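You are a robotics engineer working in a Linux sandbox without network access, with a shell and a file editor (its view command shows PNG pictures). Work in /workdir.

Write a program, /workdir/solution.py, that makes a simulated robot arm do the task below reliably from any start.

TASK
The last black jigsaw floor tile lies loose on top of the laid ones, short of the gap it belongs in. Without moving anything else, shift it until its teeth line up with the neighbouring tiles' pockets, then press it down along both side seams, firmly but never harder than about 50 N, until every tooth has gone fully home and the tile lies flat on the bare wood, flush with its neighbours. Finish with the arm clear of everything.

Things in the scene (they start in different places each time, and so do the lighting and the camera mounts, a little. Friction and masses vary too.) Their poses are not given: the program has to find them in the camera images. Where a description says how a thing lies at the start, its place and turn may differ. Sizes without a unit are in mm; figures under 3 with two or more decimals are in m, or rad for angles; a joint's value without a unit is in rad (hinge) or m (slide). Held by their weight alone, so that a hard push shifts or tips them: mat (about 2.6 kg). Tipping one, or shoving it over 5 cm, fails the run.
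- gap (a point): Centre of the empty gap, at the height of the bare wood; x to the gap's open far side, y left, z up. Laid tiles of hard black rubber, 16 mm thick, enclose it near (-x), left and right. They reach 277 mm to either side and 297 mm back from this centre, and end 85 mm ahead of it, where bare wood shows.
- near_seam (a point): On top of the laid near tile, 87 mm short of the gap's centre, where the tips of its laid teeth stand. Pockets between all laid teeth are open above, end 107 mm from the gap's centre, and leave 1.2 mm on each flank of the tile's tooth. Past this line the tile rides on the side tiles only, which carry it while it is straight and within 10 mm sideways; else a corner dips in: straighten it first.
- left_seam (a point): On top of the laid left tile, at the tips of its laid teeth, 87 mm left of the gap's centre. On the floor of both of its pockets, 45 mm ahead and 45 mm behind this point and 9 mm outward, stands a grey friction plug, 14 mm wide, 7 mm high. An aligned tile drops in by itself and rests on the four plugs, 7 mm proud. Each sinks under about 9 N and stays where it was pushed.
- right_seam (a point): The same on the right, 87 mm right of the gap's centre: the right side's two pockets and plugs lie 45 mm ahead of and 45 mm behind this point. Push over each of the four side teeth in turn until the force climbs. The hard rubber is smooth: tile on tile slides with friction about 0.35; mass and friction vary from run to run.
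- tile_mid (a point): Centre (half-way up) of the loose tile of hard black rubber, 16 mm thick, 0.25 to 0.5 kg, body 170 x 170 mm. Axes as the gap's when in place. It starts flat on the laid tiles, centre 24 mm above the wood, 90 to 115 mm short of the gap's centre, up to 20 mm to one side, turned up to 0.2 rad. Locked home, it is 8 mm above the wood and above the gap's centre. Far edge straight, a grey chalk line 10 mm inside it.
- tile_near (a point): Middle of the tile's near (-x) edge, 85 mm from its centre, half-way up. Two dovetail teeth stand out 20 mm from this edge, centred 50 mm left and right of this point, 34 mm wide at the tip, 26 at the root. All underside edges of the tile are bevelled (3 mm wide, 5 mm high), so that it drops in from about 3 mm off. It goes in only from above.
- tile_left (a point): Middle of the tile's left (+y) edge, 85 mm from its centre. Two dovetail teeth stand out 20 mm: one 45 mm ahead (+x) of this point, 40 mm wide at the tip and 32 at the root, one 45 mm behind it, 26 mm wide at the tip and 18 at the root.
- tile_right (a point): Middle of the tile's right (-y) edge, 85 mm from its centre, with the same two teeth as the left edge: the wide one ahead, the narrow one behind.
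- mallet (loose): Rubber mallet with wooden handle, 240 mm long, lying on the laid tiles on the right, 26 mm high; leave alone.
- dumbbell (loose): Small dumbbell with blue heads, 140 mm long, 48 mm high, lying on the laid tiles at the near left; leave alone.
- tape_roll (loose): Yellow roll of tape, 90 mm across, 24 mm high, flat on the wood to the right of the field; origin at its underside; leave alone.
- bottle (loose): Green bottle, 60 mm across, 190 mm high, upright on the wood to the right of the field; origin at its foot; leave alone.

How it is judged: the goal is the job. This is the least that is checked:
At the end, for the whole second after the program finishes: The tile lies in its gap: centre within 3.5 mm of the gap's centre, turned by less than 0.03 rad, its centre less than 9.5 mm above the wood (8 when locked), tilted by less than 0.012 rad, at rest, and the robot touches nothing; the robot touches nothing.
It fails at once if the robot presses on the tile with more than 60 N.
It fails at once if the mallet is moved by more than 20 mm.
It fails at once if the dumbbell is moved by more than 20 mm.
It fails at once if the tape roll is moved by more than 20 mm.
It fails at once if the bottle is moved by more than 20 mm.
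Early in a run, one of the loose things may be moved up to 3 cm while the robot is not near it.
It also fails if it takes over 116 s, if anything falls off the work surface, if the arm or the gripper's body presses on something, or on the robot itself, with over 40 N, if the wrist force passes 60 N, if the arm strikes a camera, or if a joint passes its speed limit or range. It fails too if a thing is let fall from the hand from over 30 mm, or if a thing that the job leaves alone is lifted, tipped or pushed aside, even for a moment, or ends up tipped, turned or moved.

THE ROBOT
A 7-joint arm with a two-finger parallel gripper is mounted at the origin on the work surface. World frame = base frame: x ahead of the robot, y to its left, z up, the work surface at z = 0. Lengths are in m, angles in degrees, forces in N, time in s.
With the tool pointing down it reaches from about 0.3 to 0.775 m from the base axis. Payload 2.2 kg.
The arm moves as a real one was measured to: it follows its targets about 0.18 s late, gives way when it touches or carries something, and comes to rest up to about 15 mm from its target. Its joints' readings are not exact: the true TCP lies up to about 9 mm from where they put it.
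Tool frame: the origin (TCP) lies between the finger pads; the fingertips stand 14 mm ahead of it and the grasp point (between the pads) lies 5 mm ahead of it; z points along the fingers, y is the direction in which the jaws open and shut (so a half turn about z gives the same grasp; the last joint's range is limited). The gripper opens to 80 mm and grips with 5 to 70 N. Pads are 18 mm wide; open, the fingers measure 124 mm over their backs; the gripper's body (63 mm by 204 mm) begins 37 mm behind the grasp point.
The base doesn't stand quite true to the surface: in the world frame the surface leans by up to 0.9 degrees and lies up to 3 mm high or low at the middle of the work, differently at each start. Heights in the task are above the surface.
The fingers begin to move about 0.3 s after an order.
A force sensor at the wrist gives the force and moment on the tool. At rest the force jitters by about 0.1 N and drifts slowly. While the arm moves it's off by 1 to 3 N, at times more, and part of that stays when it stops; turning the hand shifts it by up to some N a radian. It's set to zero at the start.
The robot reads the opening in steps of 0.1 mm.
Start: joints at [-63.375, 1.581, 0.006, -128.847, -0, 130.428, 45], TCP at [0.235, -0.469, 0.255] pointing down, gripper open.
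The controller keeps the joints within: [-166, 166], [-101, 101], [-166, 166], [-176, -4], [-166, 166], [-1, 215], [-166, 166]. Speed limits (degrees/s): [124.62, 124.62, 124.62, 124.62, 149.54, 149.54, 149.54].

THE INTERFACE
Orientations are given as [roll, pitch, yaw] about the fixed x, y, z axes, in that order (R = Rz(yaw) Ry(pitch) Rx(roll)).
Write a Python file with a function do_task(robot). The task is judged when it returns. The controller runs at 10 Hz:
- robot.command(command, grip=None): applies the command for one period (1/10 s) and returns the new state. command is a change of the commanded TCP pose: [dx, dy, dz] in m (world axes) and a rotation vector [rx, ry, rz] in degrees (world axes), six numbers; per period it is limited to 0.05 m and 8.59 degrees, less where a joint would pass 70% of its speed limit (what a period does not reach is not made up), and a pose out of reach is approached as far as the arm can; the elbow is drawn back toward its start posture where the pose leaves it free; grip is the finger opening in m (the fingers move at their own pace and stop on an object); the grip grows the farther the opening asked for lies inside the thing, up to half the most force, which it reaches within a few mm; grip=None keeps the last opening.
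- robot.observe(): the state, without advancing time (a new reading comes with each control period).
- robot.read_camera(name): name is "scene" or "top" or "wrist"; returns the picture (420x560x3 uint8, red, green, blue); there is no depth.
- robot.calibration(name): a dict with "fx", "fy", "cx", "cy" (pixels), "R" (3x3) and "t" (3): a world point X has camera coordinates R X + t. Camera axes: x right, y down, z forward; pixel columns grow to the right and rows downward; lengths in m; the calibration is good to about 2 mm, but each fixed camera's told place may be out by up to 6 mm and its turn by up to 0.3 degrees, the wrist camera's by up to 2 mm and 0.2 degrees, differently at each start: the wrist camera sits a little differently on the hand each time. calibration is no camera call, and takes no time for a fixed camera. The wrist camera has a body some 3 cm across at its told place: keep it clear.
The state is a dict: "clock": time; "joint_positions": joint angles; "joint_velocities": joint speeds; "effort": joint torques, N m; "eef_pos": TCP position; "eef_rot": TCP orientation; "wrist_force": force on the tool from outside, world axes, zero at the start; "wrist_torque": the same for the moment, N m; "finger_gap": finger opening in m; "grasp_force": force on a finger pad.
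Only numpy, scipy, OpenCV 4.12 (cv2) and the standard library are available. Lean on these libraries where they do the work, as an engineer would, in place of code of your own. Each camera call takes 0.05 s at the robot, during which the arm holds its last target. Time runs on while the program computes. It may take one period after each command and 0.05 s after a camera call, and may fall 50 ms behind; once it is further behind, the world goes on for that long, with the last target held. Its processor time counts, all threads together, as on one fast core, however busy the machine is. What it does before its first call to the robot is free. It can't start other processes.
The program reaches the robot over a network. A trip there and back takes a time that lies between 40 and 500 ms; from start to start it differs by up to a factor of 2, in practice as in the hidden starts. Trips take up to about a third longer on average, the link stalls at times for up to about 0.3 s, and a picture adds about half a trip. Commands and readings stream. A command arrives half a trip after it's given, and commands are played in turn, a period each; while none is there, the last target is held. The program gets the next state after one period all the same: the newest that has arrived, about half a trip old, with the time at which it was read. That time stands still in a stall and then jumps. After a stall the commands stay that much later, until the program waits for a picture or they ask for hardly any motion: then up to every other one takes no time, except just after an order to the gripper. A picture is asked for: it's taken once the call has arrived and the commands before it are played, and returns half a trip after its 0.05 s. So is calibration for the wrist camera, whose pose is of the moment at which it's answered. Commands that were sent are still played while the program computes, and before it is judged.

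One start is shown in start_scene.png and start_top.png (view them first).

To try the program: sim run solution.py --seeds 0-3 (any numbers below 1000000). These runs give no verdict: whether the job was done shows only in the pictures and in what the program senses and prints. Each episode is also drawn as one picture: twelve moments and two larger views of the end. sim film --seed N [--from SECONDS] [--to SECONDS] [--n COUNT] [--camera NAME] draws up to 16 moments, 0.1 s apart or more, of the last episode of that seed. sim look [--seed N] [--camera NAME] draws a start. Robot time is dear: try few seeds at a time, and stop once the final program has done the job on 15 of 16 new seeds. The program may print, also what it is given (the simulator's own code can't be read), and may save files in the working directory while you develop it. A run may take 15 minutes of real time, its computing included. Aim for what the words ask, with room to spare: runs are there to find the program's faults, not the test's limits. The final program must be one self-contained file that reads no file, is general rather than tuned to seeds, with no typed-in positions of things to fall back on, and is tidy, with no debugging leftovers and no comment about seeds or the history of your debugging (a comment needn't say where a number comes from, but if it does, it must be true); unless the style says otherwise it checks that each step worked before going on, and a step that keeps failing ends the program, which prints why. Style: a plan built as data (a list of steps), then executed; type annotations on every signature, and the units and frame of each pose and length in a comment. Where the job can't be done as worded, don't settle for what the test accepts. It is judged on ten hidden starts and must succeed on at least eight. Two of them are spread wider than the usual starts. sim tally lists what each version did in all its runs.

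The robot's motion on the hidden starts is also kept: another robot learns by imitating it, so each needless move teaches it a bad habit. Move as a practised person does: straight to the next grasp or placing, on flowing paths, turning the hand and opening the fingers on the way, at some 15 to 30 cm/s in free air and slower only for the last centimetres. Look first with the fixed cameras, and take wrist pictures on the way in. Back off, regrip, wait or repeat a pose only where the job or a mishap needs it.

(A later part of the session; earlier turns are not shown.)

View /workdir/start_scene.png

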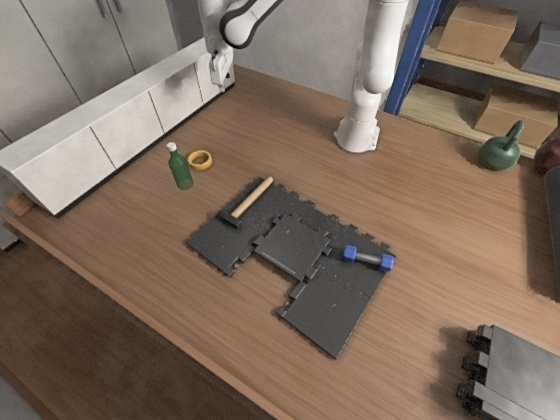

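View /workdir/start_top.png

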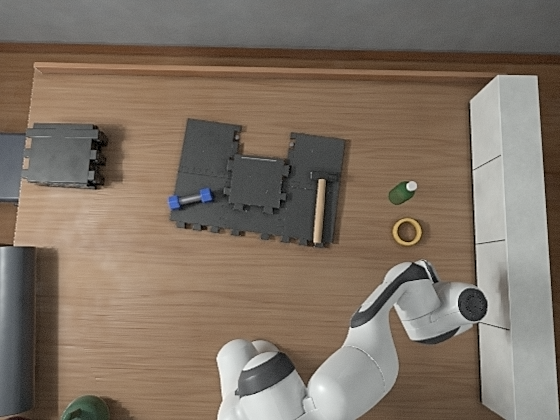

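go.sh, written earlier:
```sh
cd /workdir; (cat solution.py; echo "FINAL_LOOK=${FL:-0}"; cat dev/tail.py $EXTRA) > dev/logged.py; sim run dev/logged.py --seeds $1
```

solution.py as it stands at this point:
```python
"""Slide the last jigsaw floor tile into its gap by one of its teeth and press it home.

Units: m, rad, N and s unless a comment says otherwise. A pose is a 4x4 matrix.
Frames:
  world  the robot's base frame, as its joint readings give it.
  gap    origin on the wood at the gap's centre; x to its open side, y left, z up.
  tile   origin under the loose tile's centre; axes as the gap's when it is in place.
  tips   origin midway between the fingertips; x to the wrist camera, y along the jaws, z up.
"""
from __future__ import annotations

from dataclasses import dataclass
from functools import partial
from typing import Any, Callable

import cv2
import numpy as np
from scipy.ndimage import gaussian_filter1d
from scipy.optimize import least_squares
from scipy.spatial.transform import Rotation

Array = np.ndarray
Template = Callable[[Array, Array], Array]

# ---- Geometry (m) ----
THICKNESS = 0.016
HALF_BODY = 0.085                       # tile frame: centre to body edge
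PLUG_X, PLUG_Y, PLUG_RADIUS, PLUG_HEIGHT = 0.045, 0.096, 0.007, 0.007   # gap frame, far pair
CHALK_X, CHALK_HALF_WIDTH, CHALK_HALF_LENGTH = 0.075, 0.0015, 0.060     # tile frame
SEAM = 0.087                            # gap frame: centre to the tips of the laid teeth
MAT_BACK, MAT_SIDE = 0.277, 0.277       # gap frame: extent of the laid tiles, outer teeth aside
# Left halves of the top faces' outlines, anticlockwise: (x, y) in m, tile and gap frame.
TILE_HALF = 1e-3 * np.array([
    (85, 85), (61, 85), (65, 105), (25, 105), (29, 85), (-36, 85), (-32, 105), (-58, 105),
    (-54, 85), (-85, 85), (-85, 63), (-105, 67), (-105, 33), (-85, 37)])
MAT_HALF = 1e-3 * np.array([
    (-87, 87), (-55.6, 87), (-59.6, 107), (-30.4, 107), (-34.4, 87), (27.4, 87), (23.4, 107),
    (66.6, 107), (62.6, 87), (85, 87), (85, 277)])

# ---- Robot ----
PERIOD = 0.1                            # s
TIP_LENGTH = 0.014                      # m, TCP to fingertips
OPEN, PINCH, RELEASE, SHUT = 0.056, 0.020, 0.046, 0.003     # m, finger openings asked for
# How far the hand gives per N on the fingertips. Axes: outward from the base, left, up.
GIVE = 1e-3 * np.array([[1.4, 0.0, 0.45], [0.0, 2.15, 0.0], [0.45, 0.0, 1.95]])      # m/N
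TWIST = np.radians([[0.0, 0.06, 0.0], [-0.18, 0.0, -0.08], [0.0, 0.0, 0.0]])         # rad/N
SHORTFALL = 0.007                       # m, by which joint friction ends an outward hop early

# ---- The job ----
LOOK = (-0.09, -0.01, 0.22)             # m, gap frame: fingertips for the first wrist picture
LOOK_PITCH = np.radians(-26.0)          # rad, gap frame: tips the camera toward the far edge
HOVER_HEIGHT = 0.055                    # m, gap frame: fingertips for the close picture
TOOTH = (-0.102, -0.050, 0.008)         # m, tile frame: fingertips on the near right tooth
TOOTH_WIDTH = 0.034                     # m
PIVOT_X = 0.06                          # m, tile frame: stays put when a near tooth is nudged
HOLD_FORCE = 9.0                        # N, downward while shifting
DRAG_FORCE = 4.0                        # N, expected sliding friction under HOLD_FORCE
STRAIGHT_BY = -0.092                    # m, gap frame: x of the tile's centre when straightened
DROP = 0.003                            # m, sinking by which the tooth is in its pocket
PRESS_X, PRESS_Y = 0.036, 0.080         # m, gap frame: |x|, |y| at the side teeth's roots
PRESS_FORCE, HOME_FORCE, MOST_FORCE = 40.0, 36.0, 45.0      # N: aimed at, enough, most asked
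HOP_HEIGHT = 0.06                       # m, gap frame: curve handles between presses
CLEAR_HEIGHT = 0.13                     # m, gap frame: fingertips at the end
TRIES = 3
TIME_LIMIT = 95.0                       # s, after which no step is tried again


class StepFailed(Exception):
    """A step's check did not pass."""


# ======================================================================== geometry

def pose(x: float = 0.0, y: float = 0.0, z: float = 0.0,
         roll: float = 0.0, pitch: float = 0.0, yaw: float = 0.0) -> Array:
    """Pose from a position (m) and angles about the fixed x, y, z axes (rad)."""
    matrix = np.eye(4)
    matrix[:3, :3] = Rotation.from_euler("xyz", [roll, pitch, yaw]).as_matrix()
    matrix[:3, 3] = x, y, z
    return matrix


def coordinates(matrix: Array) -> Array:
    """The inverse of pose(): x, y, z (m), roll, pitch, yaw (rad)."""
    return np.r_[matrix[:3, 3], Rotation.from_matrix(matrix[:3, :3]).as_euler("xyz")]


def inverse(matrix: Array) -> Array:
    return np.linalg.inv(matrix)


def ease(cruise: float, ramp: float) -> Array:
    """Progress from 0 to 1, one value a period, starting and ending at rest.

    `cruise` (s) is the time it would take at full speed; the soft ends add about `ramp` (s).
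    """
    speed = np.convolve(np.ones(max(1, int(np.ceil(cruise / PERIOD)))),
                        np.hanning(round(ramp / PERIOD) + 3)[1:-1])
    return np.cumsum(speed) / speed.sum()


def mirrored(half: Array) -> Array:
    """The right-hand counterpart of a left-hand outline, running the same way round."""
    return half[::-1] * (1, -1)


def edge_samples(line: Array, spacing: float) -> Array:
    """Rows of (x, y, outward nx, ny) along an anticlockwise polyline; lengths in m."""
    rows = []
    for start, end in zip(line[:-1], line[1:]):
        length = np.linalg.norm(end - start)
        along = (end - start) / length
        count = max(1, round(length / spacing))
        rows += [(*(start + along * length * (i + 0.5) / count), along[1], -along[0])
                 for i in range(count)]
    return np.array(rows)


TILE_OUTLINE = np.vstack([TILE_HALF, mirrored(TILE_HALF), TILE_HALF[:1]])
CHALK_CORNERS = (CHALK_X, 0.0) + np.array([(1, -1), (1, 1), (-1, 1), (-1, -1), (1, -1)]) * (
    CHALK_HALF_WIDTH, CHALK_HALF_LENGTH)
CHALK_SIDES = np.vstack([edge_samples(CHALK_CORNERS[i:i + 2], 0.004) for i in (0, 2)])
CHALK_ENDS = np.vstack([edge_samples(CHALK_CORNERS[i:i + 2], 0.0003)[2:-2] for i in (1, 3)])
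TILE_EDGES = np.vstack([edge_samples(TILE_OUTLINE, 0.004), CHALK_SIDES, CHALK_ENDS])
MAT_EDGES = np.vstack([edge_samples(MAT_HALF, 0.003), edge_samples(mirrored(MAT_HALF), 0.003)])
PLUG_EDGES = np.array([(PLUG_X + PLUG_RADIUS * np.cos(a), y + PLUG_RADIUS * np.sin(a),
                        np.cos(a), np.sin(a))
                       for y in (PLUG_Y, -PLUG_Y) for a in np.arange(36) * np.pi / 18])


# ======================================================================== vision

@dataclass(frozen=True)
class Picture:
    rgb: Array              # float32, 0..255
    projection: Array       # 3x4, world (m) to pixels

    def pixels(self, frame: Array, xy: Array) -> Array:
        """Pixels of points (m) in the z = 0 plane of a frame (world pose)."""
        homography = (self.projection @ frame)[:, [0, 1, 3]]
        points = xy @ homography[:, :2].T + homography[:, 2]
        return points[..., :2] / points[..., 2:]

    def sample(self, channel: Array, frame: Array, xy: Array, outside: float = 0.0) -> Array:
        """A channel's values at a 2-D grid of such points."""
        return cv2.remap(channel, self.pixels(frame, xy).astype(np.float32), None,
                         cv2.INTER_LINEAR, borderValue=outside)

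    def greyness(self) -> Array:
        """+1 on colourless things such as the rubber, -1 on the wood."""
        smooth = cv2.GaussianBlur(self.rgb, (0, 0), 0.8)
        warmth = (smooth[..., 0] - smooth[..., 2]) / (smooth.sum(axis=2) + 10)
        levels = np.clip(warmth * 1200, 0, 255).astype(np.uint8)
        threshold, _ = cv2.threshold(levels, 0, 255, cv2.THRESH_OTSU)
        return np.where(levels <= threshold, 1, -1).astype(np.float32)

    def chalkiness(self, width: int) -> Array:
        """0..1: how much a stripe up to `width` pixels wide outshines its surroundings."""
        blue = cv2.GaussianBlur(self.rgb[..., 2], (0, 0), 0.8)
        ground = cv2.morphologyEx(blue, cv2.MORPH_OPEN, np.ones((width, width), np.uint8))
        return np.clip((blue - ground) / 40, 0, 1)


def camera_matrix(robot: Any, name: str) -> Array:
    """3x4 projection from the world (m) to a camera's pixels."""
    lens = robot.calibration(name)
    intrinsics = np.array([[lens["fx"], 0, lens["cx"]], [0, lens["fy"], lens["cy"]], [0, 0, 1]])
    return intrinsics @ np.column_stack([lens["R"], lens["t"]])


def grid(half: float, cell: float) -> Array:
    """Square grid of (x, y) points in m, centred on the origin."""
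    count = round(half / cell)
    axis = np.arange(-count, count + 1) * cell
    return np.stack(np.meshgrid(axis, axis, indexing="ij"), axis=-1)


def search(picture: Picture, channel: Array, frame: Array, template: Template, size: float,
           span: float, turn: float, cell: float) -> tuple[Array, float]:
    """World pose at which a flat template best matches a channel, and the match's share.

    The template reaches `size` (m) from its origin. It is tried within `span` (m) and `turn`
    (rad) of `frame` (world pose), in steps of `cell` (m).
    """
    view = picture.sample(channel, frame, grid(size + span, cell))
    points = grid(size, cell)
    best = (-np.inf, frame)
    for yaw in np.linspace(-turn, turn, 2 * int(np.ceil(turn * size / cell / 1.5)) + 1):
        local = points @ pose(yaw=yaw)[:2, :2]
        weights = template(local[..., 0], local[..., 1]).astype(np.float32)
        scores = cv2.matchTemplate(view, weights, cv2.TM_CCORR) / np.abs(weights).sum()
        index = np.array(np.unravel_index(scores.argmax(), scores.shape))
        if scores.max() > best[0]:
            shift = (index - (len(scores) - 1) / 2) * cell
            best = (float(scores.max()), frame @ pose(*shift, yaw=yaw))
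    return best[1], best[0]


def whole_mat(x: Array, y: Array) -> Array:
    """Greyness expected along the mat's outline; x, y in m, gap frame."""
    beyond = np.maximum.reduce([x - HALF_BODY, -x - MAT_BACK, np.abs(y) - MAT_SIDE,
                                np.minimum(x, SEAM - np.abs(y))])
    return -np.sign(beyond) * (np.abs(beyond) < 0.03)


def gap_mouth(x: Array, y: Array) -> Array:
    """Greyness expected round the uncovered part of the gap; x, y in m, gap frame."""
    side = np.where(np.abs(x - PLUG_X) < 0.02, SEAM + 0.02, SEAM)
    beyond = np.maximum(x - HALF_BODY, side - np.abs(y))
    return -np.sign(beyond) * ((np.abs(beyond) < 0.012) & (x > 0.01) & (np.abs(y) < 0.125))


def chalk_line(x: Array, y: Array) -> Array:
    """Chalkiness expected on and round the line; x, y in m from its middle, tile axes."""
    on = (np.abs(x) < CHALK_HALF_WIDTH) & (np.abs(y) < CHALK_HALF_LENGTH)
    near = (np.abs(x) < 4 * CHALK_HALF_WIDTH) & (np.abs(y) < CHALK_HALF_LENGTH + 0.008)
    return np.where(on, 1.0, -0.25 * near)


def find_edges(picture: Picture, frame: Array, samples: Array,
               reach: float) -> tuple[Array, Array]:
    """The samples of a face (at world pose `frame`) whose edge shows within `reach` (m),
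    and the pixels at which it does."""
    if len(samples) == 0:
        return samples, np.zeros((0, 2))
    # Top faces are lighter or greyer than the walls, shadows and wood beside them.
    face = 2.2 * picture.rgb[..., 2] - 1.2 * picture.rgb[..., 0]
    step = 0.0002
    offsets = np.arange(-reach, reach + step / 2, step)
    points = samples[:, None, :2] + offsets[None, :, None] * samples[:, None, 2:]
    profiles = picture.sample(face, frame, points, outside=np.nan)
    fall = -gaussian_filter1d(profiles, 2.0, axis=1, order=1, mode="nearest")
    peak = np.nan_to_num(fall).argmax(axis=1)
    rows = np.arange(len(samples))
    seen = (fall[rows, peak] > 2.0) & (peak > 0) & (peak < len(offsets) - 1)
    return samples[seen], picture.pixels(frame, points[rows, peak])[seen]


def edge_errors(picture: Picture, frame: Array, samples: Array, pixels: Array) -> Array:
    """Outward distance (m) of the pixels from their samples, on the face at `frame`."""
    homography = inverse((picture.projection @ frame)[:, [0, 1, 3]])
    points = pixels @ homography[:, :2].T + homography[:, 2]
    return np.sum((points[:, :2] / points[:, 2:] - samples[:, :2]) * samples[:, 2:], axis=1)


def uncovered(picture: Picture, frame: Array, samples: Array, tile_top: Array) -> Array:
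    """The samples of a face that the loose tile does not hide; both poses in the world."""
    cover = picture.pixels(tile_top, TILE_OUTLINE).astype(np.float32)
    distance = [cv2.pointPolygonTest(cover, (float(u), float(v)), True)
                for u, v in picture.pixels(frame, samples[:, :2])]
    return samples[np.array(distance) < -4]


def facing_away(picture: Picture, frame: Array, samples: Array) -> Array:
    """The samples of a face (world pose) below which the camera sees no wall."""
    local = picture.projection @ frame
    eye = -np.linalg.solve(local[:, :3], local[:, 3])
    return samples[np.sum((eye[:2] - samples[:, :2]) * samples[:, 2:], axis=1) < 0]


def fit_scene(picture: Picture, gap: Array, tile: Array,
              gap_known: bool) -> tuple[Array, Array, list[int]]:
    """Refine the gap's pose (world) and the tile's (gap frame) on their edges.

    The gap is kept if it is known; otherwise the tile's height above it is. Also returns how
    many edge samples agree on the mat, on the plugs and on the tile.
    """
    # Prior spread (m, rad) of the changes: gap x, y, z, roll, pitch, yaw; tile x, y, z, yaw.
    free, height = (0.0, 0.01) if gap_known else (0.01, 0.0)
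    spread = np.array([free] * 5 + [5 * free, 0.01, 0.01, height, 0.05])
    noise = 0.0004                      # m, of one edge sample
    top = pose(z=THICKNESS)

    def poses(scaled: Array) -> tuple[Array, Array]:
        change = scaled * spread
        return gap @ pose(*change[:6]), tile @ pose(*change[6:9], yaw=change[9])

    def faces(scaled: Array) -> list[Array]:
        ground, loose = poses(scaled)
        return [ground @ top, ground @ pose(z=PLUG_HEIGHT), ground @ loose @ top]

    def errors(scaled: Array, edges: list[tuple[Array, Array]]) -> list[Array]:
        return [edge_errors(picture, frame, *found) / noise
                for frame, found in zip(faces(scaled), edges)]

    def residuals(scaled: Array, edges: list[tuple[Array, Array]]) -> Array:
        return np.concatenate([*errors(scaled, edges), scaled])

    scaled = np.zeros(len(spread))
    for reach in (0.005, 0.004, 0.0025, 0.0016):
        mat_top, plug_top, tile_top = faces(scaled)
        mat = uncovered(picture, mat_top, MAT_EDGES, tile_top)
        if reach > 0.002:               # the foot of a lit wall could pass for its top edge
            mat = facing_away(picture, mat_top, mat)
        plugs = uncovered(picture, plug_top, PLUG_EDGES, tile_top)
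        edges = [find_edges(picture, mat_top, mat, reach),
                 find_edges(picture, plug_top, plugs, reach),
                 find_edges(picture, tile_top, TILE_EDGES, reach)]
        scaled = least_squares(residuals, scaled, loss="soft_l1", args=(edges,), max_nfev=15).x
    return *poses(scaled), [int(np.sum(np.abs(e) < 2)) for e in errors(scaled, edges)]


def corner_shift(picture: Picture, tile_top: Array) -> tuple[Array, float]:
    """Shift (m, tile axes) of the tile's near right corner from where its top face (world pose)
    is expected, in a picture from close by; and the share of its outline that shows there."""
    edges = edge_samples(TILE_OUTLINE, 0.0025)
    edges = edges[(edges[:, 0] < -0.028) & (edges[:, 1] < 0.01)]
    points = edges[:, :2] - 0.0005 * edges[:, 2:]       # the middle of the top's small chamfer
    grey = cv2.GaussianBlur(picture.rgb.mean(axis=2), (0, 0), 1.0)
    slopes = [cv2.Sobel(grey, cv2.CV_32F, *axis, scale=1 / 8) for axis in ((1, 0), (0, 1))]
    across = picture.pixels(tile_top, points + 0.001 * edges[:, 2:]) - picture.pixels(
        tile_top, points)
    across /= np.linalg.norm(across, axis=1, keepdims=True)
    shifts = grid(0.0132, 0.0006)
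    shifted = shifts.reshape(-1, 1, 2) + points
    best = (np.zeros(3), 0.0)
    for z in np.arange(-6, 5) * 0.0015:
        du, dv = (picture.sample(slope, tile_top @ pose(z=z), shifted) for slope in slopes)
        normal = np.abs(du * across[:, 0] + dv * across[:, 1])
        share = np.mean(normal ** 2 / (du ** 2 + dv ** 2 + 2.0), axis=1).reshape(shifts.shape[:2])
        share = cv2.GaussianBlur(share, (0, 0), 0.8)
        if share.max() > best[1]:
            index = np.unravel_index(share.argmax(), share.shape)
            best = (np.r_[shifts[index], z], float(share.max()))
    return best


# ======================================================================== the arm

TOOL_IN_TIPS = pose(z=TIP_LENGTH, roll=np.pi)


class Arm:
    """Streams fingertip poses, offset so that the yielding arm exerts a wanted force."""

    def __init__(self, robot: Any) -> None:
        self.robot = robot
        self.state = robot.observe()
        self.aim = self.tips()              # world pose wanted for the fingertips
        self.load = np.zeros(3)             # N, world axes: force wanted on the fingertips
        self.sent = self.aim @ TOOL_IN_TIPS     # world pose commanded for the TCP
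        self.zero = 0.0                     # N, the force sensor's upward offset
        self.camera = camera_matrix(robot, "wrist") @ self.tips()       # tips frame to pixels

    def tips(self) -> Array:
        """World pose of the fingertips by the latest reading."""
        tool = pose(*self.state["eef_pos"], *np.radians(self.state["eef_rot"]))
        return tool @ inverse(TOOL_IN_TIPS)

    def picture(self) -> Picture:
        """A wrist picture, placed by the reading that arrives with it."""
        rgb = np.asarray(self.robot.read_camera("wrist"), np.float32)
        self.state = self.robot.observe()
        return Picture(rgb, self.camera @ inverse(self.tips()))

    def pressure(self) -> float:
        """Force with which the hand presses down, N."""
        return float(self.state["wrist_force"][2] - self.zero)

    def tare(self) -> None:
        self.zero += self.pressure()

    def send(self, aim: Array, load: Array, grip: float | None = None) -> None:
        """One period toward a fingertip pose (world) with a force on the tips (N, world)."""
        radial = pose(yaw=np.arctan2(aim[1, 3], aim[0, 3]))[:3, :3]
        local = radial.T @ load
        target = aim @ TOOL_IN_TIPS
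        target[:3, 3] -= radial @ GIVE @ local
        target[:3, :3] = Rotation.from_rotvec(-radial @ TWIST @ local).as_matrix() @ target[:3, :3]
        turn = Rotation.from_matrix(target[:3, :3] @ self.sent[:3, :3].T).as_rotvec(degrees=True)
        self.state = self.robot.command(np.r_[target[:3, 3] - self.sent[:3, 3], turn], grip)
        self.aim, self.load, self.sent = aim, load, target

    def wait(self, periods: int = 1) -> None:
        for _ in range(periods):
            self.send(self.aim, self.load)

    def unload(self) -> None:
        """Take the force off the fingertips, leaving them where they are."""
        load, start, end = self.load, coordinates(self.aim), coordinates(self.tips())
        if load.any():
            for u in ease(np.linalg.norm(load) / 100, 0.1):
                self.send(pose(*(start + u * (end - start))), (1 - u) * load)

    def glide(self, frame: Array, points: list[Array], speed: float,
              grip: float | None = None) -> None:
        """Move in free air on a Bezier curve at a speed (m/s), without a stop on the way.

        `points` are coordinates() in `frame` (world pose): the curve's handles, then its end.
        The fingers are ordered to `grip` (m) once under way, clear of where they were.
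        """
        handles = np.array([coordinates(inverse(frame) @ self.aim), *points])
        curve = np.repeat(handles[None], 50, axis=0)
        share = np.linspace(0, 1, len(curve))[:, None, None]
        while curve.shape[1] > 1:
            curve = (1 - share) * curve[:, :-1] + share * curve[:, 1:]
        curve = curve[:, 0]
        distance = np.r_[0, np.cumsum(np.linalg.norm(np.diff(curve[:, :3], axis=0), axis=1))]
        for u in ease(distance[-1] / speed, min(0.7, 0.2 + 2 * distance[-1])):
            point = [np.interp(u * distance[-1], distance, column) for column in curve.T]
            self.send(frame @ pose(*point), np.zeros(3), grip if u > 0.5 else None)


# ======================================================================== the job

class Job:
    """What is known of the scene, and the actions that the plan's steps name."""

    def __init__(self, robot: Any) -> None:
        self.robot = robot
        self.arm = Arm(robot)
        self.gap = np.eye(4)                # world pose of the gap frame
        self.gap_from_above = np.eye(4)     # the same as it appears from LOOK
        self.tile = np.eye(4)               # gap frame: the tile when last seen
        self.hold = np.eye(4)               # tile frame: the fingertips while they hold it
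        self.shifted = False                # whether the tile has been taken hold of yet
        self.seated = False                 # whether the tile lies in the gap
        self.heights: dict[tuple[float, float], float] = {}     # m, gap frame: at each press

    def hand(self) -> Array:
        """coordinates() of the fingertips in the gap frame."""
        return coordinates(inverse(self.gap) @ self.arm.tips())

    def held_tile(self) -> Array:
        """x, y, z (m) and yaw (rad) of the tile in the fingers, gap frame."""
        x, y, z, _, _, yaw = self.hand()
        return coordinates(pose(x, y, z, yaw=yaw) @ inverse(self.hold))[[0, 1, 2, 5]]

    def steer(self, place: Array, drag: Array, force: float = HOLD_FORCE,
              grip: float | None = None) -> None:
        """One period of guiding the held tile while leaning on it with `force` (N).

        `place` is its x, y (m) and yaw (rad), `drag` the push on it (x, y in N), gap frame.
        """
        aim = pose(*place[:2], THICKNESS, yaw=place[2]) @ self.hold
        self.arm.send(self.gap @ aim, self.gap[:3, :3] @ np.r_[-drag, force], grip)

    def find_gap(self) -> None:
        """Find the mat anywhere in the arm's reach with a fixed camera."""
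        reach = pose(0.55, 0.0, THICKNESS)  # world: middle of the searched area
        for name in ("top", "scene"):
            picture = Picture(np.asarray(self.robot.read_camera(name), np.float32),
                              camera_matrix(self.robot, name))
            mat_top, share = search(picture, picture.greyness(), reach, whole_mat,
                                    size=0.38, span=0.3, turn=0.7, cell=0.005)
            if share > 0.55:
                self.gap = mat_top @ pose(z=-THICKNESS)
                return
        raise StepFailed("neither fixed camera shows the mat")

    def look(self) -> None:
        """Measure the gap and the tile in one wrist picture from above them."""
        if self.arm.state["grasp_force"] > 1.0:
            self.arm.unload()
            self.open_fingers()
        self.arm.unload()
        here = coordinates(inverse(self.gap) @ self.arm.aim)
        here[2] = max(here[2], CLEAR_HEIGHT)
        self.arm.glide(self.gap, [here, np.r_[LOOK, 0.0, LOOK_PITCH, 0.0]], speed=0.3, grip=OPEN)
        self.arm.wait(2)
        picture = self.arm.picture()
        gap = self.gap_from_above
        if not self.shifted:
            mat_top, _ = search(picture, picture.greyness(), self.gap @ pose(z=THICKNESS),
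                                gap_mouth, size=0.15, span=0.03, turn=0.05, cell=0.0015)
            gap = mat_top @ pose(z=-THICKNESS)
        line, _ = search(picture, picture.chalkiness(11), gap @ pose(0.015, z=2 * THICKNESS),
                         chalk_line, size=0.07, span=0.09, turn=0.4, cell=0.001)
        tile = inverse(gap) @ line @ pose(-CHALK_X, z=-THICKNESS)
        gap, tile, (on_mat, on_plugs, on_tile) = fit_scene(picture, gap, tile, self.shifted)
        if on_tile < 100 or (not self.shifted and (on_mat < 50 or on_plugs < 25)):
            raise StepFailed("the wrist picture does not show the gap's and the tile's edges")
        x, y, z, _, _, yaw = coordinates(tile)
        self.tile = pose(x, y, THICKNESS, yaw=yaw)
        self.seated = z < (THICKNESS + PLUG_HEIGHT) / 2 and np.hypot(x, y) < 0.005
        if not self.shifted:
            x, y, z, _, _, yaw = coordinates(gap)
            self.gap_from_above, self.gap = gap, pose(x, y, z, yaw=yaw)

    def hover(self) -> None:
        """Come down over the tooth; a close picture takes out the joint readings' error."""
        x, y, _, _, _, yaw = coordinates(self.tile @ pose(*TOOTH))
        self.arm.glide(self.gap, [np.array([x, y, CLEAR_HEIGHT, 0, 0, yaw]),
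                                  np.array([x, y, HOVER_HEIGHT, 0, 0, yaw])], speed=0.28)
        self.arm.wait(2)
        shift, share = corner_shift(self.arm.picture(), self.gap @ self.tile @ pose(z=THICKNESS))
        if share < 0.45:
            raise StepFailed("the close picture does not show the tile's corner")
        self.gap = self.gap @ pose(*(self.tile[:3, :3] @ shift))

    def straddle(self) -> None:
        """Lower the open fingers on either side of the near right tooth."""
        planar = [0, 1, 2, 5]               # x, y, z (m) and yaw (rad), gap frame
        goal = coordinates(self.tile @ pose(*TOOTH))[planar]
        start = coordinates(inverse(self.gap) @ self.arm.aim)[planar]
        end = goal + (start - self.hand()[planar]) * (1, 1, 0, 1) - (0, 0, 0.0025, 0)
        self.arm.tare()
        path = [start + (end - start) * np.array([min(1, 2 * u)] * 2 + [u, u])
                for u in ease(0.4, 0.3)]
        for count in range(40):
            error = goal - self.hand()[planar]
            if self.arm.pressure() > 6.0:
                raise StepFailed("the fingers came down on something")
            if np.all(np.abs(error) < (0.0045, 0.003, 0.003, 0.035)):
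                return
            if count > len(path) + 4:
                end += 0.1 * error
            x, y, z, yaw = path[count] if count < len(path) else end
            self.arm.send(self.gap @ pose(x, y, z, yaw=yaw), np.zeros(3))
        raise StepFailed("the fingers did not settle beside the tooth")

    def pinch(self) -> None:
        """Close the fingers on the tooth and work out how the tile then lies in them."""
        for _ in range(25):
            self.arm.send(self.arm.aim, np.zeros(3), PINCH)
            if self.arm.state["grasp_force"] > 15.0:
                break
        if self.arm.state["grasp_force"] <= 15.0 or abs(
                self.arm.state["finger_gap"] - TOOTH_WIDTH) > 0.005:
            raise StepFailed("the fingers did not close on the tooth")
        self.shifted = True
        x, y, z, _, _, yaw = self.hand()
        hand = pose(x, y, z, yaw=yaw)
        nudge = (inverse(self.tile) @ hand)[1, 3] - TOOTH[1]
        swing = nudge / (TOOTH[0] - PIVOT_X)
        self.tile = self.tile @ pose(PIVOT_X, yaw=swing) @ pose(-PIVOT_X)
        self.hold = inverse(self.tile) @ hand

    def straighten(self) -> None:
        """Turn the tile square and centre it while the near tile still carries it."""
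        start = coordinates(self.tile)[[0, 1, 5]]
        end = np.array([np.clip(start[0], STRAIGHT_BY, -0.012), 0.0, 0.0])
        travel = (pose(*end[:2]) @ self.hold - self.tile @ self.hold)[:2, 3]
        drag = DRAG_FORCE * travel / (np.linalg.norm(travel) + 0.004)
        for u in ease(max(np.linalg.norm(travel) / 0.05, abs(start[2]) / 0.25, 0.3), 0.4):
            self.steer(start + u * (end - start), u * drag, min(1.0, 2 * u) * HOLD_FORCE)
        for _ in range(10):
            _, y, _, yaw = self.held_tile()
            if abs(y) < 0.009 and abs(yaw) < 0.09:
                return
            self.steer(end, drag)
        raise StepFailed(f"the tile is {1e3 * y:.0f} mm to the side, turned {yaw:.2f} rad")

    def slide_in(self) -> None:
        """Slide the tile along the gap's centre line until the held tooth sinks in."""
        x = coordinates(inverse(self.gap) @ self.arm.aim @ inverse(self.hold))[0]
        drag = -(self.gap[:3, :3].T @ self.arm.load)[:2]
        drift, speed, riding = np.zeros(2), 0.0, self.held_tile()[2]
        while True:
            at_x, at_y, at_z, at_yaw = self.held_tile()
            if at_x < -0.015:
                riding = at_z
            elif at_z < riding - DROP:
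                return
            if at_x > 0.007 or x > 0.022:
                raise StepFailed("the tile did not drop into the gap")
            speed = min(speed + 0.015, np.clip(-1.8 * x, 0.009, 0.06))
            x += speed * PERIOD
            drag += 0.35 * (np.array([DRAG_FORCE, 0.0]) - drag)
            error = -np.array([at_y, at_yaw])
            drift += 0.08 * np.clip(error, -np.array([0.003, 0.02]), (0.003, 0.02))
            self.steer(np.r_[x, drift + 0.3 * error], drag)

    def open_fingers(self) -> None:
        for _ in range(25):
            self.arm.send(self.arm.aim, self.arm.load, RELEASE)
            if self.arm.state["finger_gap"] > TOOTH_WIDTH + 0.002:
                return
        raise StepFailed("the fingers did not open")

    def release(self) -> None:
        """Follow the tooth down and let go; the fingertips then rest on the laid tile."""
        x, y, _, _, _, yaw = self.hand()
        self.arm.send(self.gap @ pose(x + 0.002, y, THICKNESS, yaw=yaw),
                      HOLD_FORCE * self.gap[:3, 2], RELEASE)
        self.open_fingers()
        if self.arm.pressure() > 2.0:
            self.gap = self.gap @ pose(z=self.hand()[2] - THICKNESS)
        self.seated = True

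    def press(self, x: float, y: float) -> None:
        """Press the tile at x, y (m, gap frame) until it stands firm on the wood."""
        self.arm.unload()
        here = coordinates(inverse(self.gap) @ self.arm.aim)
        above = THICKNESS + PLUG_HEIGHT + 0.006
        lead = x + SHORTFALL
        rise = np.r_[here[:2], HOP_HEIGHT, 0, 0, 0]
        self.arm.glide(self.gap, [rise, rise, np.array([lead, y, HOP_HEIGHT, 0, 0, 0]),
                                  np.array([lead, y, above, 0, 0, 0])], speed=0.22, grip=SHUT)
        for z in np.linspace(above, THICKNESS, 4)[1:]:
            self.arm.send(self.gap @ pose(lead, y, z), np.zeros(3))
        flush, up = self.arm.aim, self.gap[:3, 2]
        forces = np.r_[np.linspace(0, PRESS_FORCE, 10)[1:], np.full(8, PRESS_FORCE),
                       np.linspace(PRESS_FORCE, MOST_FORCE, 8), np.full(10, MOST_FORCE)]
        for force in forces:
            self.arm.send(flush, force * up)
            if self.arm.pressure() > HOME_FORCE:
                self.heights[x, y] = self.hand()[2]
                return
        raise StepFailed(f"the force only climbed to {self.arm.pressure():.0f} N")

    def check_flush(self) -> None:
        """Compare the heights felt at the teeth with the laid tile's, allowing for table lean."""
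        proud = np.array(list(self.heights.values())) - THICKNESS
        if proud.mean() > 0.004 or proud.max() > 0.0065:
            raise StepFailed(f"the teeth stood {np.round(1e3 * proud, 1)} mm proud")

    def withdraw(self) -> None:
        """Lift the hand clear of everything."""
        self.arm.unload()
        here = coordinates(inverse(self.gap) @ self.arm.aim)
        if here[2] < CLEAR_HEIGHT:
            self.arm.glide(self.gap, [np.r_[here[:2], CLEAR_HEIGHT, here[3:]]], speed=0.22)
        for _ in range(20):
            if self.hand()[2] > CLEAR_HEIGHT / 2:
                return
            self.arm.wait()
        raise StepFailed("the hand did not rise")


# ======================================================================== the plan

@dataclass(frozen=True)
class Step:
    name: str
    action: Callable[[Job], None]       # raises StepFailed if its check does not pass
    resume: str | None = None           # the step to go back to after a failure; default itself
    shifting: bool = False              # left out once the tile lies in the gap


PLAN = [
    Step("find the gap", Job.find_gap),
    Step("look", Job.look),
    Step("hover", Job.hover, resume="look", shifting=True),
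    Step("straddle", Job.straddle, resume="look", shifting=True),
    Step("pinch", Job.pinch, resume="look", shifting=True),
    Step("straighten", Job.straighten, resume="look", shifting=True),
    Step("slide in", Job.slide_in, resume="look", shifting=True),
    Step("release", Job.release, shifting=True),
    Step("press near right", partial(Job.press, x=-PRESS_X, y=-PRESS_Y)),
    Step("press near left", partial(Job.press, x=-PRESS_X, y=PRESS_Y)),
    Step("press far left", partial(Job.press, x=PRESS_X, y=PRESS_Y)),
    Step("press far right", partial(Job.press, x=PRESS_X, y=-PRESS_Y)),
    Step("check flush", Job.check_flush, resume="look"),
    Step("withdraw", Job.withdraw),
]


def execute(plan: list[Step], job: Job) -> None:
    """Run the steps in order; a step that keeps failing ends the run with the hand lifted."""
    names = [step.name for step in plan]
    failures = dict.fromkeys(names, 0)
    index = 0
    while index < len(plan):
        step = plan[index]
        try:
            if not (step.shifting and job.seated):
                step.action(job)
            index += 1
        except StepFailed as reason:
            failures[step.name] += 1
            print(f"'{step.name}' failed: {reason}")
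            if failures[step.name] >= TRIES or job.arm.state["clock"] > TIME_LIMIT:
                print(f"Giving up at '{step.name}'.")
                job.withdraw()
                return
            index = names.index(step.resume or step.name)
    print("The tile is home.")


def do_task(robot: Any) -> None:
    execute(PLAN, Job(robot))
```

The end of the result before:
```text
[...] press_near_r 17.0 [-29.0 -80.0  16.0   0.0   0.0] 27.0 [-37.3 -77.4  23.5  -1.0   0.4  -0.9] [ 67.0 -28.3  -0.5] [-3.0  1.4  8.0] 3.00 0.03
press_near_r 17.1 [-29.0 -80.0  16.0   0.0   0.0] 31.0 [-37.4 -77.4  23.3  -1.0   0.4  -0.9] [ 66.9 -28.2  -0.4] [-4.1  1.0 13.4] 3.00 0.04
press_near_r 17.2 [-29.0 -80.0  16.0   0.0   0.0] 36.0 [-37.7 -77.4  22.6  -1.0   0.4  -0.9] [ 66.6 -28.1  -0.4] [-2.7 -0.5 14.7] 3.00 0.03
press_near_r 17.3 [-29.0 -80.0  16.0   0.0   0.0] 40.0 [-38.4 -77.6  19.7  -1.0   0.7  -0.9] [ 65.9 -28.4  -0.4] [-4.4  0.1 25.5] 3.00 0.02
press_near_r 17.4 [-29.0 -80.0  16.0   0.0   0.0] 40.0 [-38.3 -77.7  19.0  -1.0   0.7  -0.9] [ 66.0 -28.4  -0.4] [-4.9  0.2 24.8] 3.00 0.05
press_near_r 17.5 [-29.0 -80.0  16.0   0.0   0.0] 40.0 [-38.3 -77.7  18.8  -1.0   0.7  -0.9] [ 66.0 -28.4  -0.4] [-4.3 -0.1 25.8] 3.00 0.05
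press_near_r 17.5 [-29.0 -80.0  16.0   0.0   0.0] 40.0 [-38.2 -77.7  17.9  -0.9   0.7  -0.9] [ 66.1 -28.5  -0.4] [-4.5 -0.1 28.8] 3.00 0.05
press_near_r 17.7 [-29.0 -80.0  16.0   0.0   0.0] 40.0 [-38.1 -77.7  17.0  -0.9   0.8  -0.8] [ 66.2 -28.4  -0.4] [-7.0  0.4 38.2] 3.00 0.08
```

```bash
cd /workdir; python3 - <<'E'
s=open('solution.py').read()
def rep(a,b):
    global s
    assert s.count(a)==1,a
    s=s.replace(a,b)
rep("HOLD_FORCE * self.gap[:3, 2], RELEASE)","REST_FORCE * self.gap[:3, 2], RELEASE)")
rep("DRAG_FORCE = 4.0 ","REST_FORCE = 2.5                        # N, downward while letting go\nDRAG_FORCE = 4.0 ")
rep("HOP_HEIGHT = 0.06 ","HOP_HEIGHT = 0.052")
rep("u > 0.5 else","u > 0.3 else")
open('solution.py','w').write(s)
E
FL=1 bash dev/go.sh 4-9 | grep -vE "drawn|  look|  hover"
```

```text
seed 4: ran (31.13 s, 0.47 s of it while the program computed)
  peaks (forces smoothed over 0.04 s; joint_speed as a share of its limit): {'wrist_N': 44.67, 'joint_speed': 0.6}
  printed:
     fit [665.5  33.1   5.5  -1.1   0.3  -4.8] [-99.4  -5.3  16.    0.    0.   -7.3] [164, 53, 230]
     corner [-2.4  4.8  0. ] 0.76
    pinch             t=8.8 hand [-207.8  -42.5   25.    -0.4    0.3   -7.2] tile [-99.5  -5.5  16.   -7.1] F [ 0.1 -0.   1. ] gap 32.2
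    straighten        t=9.8 hand [-205.4  -45.5   24.8   -0.4   -0.1   -4.4] tile [-99.   -3.3  15.9  -4.3] F [-0.8  0.4  8. ] gap 32.1
     maxFx 3.3
    slide in          t=13.3 hand [-105.5  -50.6   21.8   -0.5   -0.7   -0.3] tile [-2.4 -0.8 12.9 -0.1] F [ 2.8 -1.2  1.7] gap 32.1
    release           t=14.0 hand [-103.2  -48.8   16.    -0.4   -0.3   -0.6] tile [ 0.1  0.5  7.  -0.4] F [2.8 3.4 4. ] gap 42.1
      press near right [-38.1 -79.8  16.6] 36 N
      press near left [-37.9  78.7  15.1] 36 N
      press far left [34.2 78.5 15. ] 38 N
      press far right [ 41.  -81.6  16.3] 36 N
     heights [ 0.6 -0.9 -1.   0.3]
    withdraw          t=27.8 hand [ 50.1 -81.1  84.5  -1.4  -0.2  -1.2] tile [153.9 -32.9  75.5  -1. ] F [ 0.3 -0.4  0.4] gap 3.0
    The tile is home.
     fit [665.5  33.1   5.5  -1.1   0.3  -4.8] [0.5 0.9 0.3 0.  0.  0.2] [26, 0, 250]
    key 131
seed 5: ran (31.99 s, 0.46 s of it while the program computed)
  peaks (forces smoothed over 0.04 s; joint_speed as a share of its limit): {'wrist_N': 43.09, 'joint_speed': 0.65}
  printed:
     fit [706.1 -94.7   5.2  -0.4   0.1  -1.9] [-113.3   -4.9   16.     0.     0.   -10.3] [176, 66, 162]
     corner [-3.   5.4 -3. ] 0.81
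    pinch             t=8.8 hand [-224.8  -36.    25.2    0.2    0.3  -10.1] tile [-113.3   -5.1   16.   -10.1] F [-0.3 -0.1  0.5] gap 32.0
    straighten        t=10.1 hand [-214.   -40.7   25.2   -0.1   -0.4   -5. ] tile [-105.7   -0.    15.9   -5. ] F [-4.  -0.5  8.2] gap 32.0
     maxFx 4.3
    slide in          t=13.7 hand [-106.1  -50.    21.9   -0.2   -0.4    0.4] tile [-2.1  0.7 12.7  0.4] F [-1.5 -1.2  4.9] gap 32.0
    release           t=14.5 hand [-104.4  -51.6   17.3   -0.3   -0.1    0.1] tile [-0.1 -1.5  8.1  0.1] F [-0.2 -2.2  1.8] gap 41.9
      press near right [-36.9 -76.5  17.9] 37 N
      press near left [-30.4  81.8  18.6] 37 N
      press far left [35.1 78.8 19.2] 38 N
      press far right [ 34.6 -80.2  17.4] 37 N
     heights [1.9 2.6 3.2 1.4]
    withdraw          t=28.6 hand [ 44.5 -81.5  68.4  -1.5   0.8  -1.1] tile [149.9 -33.5  59.1  -1.1] F [-0.4 -0.3 -1.1] gap 3.0
    The tile is home.
     fit [706.1 -94.7   5.2  -0.4   0.1  -1.9] [1.1 1.3 4.8 0.  0.  0.2] [43, 0, 248]
    key 82198
seed 6: ran (31.06 s, 0.48 s of it while the program computed)
  peaks (forces smoothed over 0.04 s; joint_speed as a share of its limit): {'wrist_N': 41.77, 'joint_speed': 0.62}
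  printed:
     fit [667.  -63.3   8.9  -0.3  -0.2  -0.5] [-89.9   6.1  16.    0.    0.   -3.9] [142, 71, 228]
     corner [0.6 4.2 0. ] 0.77
    pinch             t=8.3 hand [-195.4  -37.4   25.1    0.2    0.3   -3.7] tile [-89.9   5.9  16.   -3.7] F [-1.   0.2  0.5] gap 31.7
    straighten        t=9.1 hand [-195.5  -37.6   25.     0.1    0.3   -3.6] tile [-90.    5.8  15.8  -3.6] F [-1.1  2.2  6.7] gap 31.5
     maxFx 4.6
    slide in          t=12.5 hand [-104.5  -50.    20.9   -0.2   -0.6    0.3] tile [-2.3  0.5 11.8  0.3] F [-1.4 -0.6  3.6] gap 31.5
    release           t=13.3 hand [-102.3  -49.8   15.    -0.2   -0.3    0.1] tile [0.1 0.4 5.8 0.1] F [-0.7 -0.1 -0.2] gap 42.9
      press near right [-37.6 -76.1  13.7] 36 N
      press near left [-32.6  81.6  12.8] 38 N
      press far left [33.3 79.1 12.7] 36 N
      press far right [ 32.  -79.3  12.4] 38 N
     heights [-2.3 -3.2 -3.3 -3.6]
    withdraw          t=27.8 hand [ 41.7 -80.6  68.5  -1.4   0.8  -1.2] tile [145.1 -32.7  59.4  -1.1] F [-1.1 -0.5 -0.3] gap 3.0
    The tile is home.
     fit [667.  -63.3   8.9  -0.3  -0.2  -0.5] [ 0.4  1.7 -0.9  0.   0.   0.1] [89, 0, 288]
    key 12576
seed 7: ran (32.37 s, 0.47 s of it while the program computed)
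  peaks (forces smoothed over 0.04 s; joint_speed as a share of its limit): {'wrist_N': 46.22, 'joint_speed': 0.6}
  printed:
     fit [648.5 -22.5   8.8  -0.1  -0.2  -2.6] [-107.5   15.    16.     0.     0.     7.3] [175, 60, 176]
     corner [-1.2  4.2 -4.5] 0.77
    pinch             t=8.9 hand [-202.9  -47.7   25.2    0.1    0.3    7. ] tile [-107.5   14.9   16.     7.3] F [-0.5  0.2  0.2] gap 32.0
    straighten        t=10.1 hand [-201.3  -48.2   25.1   -0.1   -0.1    3.2] tile [-101.8    7.8   15.9    3.4] F [-1.9  1.3  8.2] gap 32.0
     maxFx 4.1
    slide in          t=13.8 hand [-103.4  -51.7   20.5   -0.2   -0.7   -0.5] tile [-0.6 -2.1 11.3 -0.2] F [ 0.2 -0.5 -0.3] gap 32.0
    release           t=14.7 hand [-103.6  -53.2   16.    -0.3   -0.2   -0.6] tile [-0.7 -3.8  6.8 -0.3] F [-0.9 -2.9  3.6] gap 43.1
      press near right [-37.7 -77.   17.4] 37 N
      press near left [-37.7  80.6  18. ] 37 N
      press far left [34.3 80.1 18.9] 40 N
      press far right [ 33.9 -80.5  17. ] 39 N
     heights [1.4 2.  2.9 1. ]
    withdraw          t=28.9 hand [ 43.4 -81.1  80.8  -1.3   0.2  -1.1] tile [146.7 -32.6  71.6  -0.8] F [ 0.1 -0.6  0.2] gap 3.0
    The tile is home.
     fit [648.5 -22.5   8.8  -0.1  -0.2  -2.6] [0.1 1.2 0.  0.  0.  0.1] [60, 0, 257]
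    key 41877
seed 8: ran (30.43 s, 0.48 s of it while the program computed)
  peaks (forces smoothed over 0.04 s; joint_speed as a share of its limit): {'wrist_N': 45.95, 'joint_speed': 0.57}
  printed:
     fit [614.5  76.9   4.3  -1.2   0.3   4.8] [-93.   -5.1  16.    0.    0.   -2.7] [129, 60, 228]
     corner [0.  4.2 0. ] 0.83
    pinch             t=8.4 hand [-197.4  -50.6   25.1    0.1    0.3   -2.7] tile [-93.   -5.3  16.   -2.6] F [0.9 0.1 0.2] gap 31.8
    straighten        t=9.1 hand [-197.   -50.6   24.9   -0.1    0.2   -2.5] tile [-92.7  -4.9  15.8  -2.4] F [-1.7 -1.5 10.9] gap 31.8
     maxFx 3.6
    slide in          t=12.3 hand [-104.6  -51.8   21.7   -0.5   -0.8   -0.2] tile [-2.2 -2.1 12.7 -0.1] F [ 3.6 -0.9  2.2] gap 31.8
    release           t=13.1 hand [-102.4  -52.2   15.3   -0.4   -0.4   -0.5] tile [ 0.3 -3.   6.2 -0.4] F [1.3 0.9 1.2] gap 38.0
      press near right [-38.  -78.   16.2] 37 N
      press near left [-37.8  79.4  14.9] 37 N
      press far left [33.3 79.5 14.9] 40 N
      press far right [ 35.3 -80.9  15. ] 40 N
     heights [ 0.2 -1.1 -1.1 -1. ]
    withdraw          t=27.1 hand [ 44.2 -81.4  70.3  -1.3   0.3  -1.1] tile [147.3 -33.3  61.2  -1. ] F [1.7 0.2 0.1] gap 3.0
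    The tile is home.
     fit [614.5  76.9   4.3  -1.2   0.3   4.8] [1.1 0.  1.4 0.  0.  0.1] [6, 0, 246]
    key 48010
seed 9: ran (31.69 s, 0.51 s of it while the program computed)
  peaks (forces smoothed over 0.04 s; joint_speed as a share of its limit): {'wrist_N': 42.07, 'joint_speed': 0.62}
  printed:
     fit [670.7  77.    3.5  -1.2   0.2   4.8] [-96.4  16.7  16.    0.    0.    9.5] [189, 55, 169]
     corner [1.2 4.8 3. ] 0.81
    pinch             t=8.5 hand [-188.8  -50.6   25.2   -0.3    0.4   10. ] tile [-96.3  16.3  16.    9.9] F [-0.8  0.5  0.8] gap 31.2
    straighten        t=9.7 hand [-188.2  -48.9   24.8   -0.1    0.1    4.5] tile [-89.8   8.9  15.6   4.4] F [-1.8  1.  15. ] gap 31.0
     maxFx 4.2
    slide in          t=13.3 hand [-104.3  -50.2   21.5   -0.2   -0.6    0.1] tile [-1.7 -0.2 12.3 -0. ] F [-0.2 -0.9  2.5] gap 31.0
    release           t=14.0 hand [-102.8  -50.4   14.6   -0.2   -0.2   -0.3] tile [ 0.2 -1.   5.4 -0.4] F [-0.3  0.2 -0.2] gap 39.5
      press near right [-38.6 -78.   12.3] 37 N
      press near left [-39.5  79.6  10.8] 38 N
      press far left [32.8 79.4 10.6] 38 N
      press far right [ 33.6 -81.   11.3] 38 N
     heights [-3.7 -5.2 -5.4 -4.7]
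    withdraw          t=28.4 hand [ 44.  -81.7  79.2  -1.4   0.4  -1.2] tile [147.8 -34.1  70.   -1.3] F [0.1 0.5 0.2] gap 3.0
    The tile is home.
     fit [670.7  77.    3.5  -1.2   0.2   4.8] [ 0.8  2.1 -0.2  0.   0.   0.3] [66, 0, 239]
    key 67558
6 run
```

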